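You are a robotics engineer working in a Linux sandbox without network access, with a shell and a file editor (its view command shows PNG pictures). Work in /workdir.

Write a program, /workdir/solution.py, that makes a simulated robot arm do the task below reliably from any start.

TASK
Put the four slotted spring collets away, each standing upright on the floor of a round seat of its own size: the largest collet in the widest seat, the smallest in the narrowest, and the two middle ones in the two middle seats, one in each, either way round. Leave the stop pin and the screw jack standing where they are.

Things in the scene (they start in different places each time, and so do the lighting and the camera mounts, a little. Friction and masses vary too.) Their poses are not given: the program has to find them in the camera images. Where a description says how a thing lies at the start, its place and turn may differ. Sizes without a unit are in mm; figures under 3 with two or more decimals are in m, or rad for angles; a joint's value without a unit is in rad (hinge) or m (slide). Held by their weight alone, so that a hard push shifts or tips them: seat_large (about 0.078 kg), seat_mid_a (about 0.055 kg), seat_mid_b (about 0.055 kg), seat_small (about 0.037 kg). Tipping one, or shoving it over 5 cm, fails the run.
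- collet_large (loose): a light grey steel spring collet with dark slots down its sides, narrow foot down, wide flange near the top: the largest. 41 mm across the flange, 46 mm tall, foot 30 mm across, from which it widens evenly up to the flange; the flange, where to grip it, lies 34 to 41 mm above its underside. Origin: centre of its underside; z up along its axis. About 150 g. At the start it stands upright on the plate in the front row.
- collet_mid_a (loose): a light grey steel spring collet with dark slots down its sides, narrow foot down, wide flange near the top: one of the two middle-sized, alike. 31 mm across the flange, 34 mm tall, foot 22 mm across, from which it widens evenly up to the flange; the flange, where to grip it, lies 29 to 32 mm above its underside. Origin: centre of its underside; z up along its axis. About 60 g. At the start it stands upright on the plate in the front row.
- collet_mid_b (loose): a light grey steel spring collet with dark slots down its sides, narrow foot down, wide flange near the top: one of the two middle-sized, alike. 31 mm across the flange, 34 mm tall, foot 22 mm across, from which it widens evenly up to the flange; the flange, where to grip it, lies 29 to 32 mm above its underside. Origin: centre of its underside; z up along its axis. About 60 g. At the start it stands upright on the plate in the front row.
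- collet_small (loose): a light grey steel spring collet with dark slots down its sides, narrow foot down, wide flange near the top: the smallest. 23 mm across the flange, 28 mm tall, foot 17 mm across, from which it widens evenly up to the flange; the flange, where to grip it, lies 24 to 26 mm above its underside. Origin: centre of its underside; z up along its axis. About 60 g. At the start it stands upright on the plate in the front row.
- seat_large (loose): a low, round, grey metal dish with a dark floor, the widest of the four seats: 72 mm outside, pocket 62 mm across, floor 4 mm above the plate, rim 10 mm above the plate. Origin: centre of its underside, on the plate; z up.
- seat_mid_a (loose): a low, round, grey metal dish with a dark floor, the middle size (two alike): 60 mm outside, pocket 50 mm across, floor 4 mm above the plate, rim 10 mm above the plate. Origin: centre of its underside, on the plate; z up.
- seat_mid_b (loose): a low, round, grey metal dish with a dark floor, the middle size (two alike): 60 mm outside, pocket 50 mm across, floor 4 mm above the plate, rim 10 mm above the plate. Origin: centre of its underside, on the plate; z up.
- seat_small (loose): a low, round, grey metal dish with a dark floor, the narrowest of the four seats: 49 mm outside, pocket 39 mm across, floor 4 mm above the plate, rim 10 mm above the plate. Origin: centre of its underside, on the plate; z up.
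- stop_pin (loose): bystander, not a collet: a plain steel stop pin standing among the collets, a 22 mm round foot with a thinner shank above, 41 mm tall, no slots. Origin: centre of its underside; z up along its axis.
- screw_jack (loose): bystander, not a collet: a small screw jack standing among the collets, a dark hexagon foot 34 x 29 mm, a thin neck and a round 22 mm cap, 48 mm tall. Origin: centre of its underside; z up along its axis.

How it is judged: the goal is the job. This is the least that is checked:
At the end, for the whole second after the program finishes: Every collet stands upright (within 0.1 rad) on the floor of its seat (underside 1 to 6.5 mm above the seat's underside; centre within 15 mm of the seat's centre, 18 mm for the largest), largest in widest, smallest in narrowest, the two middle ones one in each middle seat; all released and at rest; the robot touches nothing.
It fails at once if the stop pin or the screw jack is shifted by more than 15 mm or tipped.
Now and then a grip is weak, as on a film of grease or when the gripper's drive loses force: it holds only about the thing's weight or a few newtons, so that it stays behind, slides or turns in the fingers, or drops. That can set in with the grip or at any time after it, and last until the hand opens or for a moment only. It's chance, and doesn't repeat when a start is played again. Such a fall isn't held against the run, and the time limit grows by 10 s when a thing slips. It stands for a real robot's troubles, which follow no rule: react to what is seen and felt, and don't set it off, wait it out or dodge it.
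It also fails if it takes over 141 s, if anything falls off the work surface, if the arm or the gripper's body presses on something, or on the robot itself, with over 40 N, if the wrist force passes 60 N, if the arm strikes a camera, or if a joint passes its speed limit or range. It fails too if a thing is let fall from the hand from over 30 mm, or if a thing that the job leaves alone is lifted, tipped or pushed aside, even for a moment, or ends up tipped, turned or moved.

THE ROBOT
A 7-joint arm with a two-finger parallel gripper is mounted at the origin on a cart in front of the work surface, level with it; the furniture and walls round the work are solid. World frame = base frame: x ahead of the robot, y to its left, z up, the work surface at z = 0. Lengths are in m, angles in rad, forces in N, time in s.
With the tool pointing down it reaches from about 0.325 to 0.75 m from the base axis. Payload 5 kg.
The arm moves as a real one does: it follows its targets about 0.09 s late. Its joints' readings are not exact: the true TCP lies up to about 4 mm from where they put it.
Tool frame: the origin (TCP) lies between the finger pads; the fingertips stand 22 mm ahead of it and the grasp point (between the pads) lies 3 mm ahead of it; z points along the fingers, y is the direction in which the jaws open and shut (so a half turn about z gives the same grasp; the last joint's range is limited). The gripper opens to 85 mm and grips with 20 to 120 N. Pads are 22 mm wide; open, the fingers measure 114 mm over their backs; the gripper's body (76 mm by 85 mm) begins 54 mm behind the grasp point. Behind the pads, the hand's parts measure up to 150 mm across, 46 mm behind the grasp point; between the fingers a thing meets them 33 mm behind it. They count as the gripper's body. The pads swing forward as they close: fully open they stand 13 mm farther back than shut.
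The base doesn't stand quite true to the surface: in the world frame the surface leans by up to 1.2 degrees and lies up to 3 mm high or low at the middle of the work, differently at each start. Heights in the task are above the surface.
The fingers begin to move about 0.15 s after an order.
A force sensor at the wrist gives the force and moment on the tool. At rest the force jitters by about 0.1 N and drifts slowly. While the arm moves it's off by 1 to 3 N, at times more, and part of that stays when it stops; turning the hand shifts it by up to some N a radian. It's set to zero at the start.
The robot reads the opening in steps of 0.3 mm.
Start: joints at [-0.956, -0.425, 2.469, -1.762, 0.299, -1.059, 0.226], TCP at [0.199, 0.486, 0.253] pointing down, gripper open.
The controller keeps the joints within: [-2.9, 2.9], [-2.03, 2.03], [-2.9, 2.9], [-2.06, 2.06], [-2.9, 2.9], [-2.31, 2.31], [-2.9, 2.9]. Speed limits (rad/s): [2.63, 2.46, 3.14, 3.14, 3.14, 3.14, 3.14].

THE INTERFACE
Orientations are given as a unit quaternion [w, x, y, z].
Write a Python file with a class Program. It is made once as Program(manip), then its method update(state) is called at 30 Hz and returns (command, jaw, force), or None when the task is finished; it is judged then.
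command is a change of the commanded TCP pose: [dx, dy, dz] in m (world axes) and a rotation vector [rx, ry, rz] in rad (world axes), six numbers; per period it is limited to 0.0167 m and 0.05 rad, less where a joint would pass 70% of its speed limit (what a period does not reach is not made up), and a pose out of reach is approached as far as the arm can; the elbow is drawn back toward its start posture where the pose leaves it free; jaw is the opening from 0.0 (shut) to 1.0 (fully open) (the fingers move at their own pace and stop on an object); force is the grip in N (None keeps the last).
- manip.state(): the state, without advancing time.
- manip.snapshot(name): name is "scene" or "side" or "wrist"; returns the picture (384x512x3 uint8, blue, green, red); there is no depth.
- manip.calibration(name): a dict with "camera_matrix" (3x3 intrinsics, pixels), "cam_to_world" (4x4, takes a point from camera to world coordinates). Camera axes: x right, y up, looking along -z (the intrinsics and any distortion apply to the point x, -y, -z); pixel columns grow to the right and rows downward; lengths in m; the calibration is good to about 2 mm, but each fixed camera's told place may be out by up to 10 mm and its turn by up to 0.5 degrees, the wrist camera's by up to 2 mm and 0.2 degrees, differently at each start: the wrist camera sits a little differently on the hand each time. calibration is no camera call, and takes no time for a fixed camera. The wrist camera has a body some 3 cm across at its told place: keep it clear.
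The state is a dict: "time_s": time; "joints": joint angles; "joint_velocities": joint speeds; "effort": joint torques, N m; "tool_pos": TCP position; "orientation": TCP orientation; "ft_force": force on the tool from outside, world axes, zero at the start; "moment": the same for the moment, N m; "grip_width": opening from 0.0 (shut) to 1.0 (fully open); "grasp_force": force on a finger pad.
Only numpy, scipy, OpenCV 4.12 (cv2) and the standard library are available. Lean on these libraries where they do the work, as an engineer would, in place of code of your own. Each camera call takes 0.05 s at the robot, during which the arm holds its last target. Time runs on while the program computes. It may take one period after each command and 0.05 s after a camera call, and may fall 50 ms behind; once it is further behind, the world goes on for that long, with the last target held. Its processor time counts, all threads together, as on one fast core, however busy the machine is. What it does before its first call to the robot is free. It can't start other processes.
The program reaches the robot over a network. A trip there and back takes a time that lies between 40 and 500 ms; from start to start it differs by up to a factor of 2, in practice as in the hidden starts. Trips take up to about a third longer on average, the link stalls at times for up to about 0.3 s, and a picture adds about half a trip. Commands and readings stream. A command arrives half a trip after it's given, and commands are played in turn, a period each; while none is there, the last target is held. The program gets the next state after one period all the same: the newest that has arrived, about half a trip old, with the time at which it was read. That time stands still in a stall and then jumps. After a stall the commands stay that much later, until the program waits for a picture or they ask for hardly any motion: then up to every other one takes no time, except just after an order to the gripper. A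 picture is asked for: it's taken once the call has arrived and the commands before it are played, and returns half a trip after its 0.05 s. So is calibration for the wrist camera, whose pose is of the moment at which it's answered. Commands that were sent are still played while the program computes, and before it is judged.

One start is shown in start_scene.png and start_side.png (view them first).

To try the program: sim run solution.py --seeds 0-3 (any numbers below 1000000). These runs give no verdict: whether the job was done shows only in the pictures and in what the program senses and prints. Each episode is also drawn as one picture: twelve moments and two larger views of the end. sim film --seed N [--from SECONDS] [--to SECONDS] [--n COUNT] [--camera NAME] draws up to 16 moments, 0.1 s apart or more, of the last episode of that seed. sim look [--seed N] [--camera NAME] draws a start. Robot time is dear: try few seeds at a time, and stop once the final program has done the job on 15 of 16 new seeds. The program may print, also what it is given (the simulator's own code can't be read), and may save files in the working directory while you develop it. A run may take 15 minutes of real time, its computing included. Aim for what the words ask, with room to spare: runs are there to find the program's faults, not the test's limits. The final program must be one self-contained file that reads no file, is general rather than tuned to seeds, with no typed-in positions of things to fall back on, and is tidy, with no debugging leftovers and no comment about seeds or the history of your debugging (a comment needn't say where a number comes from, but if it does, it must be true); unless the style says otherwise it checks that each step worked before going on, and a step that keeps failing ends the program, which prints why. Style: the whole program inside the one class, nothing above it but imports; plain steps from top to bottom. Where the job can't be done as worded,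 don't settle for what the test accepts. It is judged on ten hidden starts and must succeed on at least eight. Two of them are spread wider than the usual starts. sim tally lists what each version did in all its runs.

View /workdir/start_scene.png

View /workdir/start_side.png

```bash
cd /workdir; ls -la; sim --help; sim run --help; sim look --help; sim film --help; nproc; python3 -c "import cv2,scipy,numpy;print(cv2.__version__,scipy.__version__,numpy.__version__)"
```

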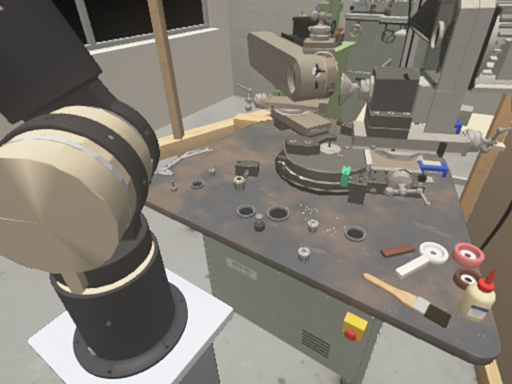

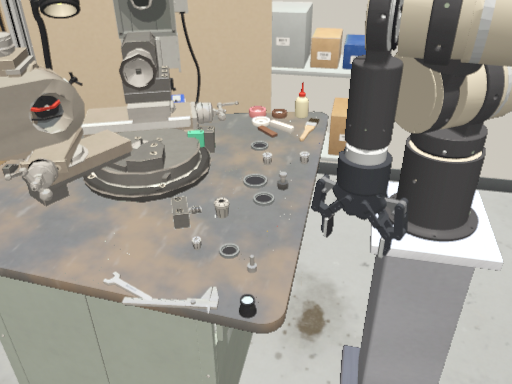

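```text
total 512
drwxr-xr-x  3 agent agent   4096 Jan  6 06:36 .
drwxr-xr-x 23 root  root    4096 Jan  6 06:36 ..
drwxr-xr-x  2 agent agent   4096 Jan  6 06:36 pics
-rw-r--r--  1 agent agent 274487 Jan  1  1970 start_scene.png
-rw-r--r--  1 agent agent 232274 Jan  1  1970 start_side.png
usage: sim [-h] {run,look,film,tally} ...

positional arguments:
  {run,look,film,tally}

options:
  -h, --help            show this help message and exit
usage: sim run [-h] [--seeds SEEDS] [--film] program

positional arguments:
  program

options:
  -h, --help     show this help message and exit
  --seeds SEEDS
  --film
usage: sim look [-h] [--seed SEED] [--camera CAMERA]

options:
  -h, --help       show this help message and exit
  --seed SEED
  --camera CAMERA
usage: sim film [-h] [--seed SEED] [--from START] [--to STOP] [--n N]
                [--camera CAMERA]

options:
  -h, --help       show this help message and exit
  --seed SEED
  --from START
  --to STOP
  --n N
  --camera CAMERA
4
4.12.0 1.16.1 2.3.5
```

```bash
cd /workdir; for s in 1 2 3 4; do sim look --seed $s; done; sim look --seed 1 --camera wrist; ls pics
cat > probe0.py <<'E'
import numpy as np, cv2, pickle,time
class Program:
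    def __init__(s, m):
        s.m=m; s.n=0
    def update(s, st):
        np.set_printoptions(precision=4,suppress=True)
        print(st)
        for c in ['scene','side','wrist']:
            im=s.m.snapshot(c); cv2.imwrite(f'/workdir/p0_{c}.png',im)
            print(c,s.m.calibration(c), s.m.state()['time_s'])
        return None
E
sim run probe0.py --seeds 1
```

```text
picture: /workdir/pics/look_1.png
picture: /workdir/pics/look_2.png
picture: /workdir/pics/look_3.png
picture: /workdir/pics/look_4.png
picture: /workdir/pics/look_5.png
look_1.png
look_2.png
look_3.png
look_4.png
look_5.png
seed 1: ran (2.88 s)
  peaks (forces smoothed over 0.04 s; joint_speed as a share of its limit): {'wrist_N': 0.03, 'joint_speed': 0.0}
  printed:
    {'time_s': 0.0, 'joints': array([-0.9564, -0.4249,  2.4696, -1.7627,  0.299 , -1.0587,  0.2258]), 'joint_velocities': array([-0.0022, -0.0001,  0.0027,  0.0018,  0.0011,  0.0019,  0.0013]), 'effort': array([ -1.4768,  61.2833, -11.7575,  23.3923,  -1.4917,   0.0287,
             0.0462]), 'tool_pos': array([0.199 , 0.4856, 0.2532]), 'orientation': array([ 0.0002,  0.8304,  0.5572, -0.0002]), 'ft_force': array([0., 0., 0.]), 'moment': array([ 0.0031, -0.0071,  0.0021]), 'grasp_force': 0.0, 'grip_width': 0.9982435597189696}
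    scene {'camera_matrix': array([[313.9792,   0.    , 258.8306],
           [  0.    , 313.9792, 190.9767],
           [  0.    ,   0.    ,   1.    ]]), 'cam_to_world': array([[ 0.5563,  0.4904, -0.6709, -0.1618],
           [-0.8309,  0.3153, -0.4585, -0.4516],
           [-0.0133,  0.8125,  0.5828,  0.6222],
           [ 0.    ,  0.    ,  0.    ,  1.    ]])} 0.3
    side {'camera_matrix': array([[462.4284,   0.    , 248.2854],
           [  0.    , 462.4284, 187.2438],
           [  0.    ,   0.    ,   1.    ]]), 'cam_to_world': array([[-0.9762,  0.1219, -0.1794,  0.2419],
           [-0.2166, -0.5038,  0.8362,  1.1135],
           [ 0.0116,  0.8552,  0.5182,  0.727 ],
           [ 0.    ,  0.    ,  0.    ,  1.    ]])} 0.75
    wrist {'camera_matrix': array([[339.219 ,   0.    , 255.8569],
           [  0.    , 339.219 , 189.6396],
           [  0.    ,   0.    ,   1.    ]]), 'cam_to_world': array([[ 0.9255,  0.3596,  0.1187,  0.25  ],
           [-0.3787,  0.8789,  0.29  ,  0.5521],
           [-0.    , -0.3133,  0.9497,  0.373 ],
           [ 0.    ,  0.    ,  0.    ,  1.    ]])} 1.45
1 run
```

```bash
cd /workdir; python3 -c "
import cv2,numpy as np
ims=[cv2.imread(f'pics/look_{i}.png') for i in range(1,6)]
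print([i.shape for i in ims])
"; ls pics
```

View /workdir/pics/look_1.png

View /workdir/pics/look_2.png

View /workdir/pics/look_5.png

```text
[(384, 512, 3), (384, 512, 3), (384, 512, 3), (384, 512, 3), (384, 512, 3)]
look_1.png
look_2.png
look_3.png
look_4.png
look_5.png
```

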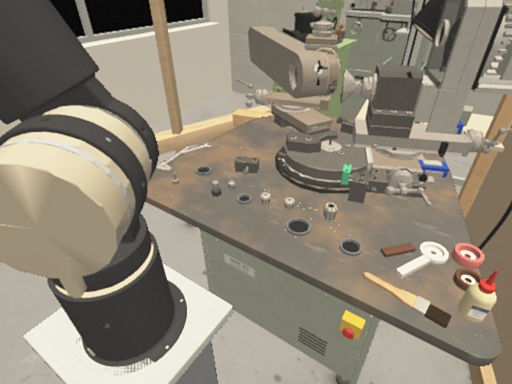

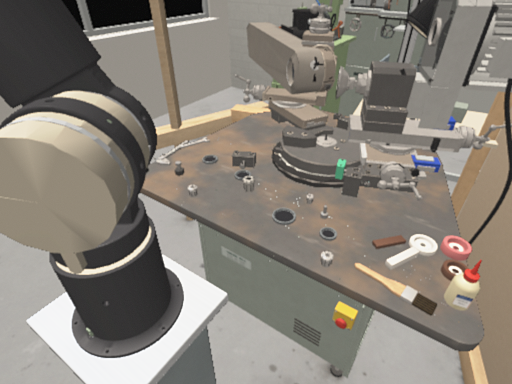

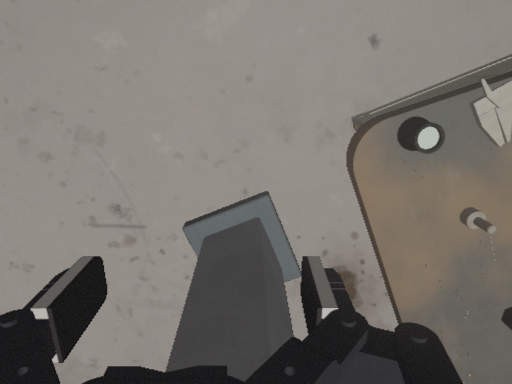

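```bash
cd /workdir; mkdir -p d; cat > probe0.py <<'E'
import numpy as np, cv2, pickle,time,glob
class Program:
    def __init__(s, m):
        s.m=m; s.n=0
    def update(s, st):
        out={}
        for c in ['scene','side']:
            out[c]=(s.m.snapshot(c),s.m.calibration(c))
        pickle.dump(out,open('/workdir/d/fix_%d.pkl'%len(glob.glob('/workdir/d/fix_*')),'wb'))
        return None
E
sim run probe0.py --seeds 0-5 | grep seed
cat > rect.py <<'E'
import numpy as np, cv2, pickle,sys
def rect(im,cal,z=0.0,res=0.001,x0=0.2,x1=0.8,y0=-0.55,y1=0.55,grid=True):
    xs=np.arange(x1,x0,-res); ys=np.arange(y1,y0,-res)
    X,Y=np.meshgrid(xs,ys,indexing='ij')
    P=np.stack([X,Y,np.full_like(X,z)],-1)
    T=cal['cam_to_world'];K=cal['camera_matrix']
    c=(P-T[:3,3])@T[:3,:3]
    u=K[0,0]*c[...,0]/-c[...,2]+K[0,2]; v=K[1,1]*c[...,1]/c[...,2]+K[1,2]
    o=cv2.remap(im,u.astype('f4'),v.astype('f4'),cv2.INTER_CUBIC)
    if grid:
      for x in np.arange(0.3,x1,0.1):
        for y in np.arange(-.5,y1,.1):
            p=(int((y1-y)/res),int((x1-x)/res)); cv2.drawMarker(o,p,(0,255,255),0,6)
            cv2.putText(o,'%.1f,%.1f'%(x,y),p,0,0.3,(0,255,255))
    return o
if __name__=='__main__':
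    rows=[]
    for i in range(6):
        d=pickle.load(open(f'd/fix_{i}.pkl','rb'))
        rows.append(np.hstack([rect(*d[c],res=0.00125) for c in d]))
    cv2.imwrite('r0.png',np.vstack(rows[:3]));cv2.imwrite('r1.png',np.vstack(rows[3:]))
E
python3 rect.py
```

View /workdir/r0.png

View /workdir/r1.png

```text
seed 0: ran (2.06 s)
seed 1: ran (2.18 s)
seed 2: ran (2.18 s)
seed 3: ran (1.8 s)
seed 4: ran (1.9 s)
seed 5: ran (1.89 s)
```

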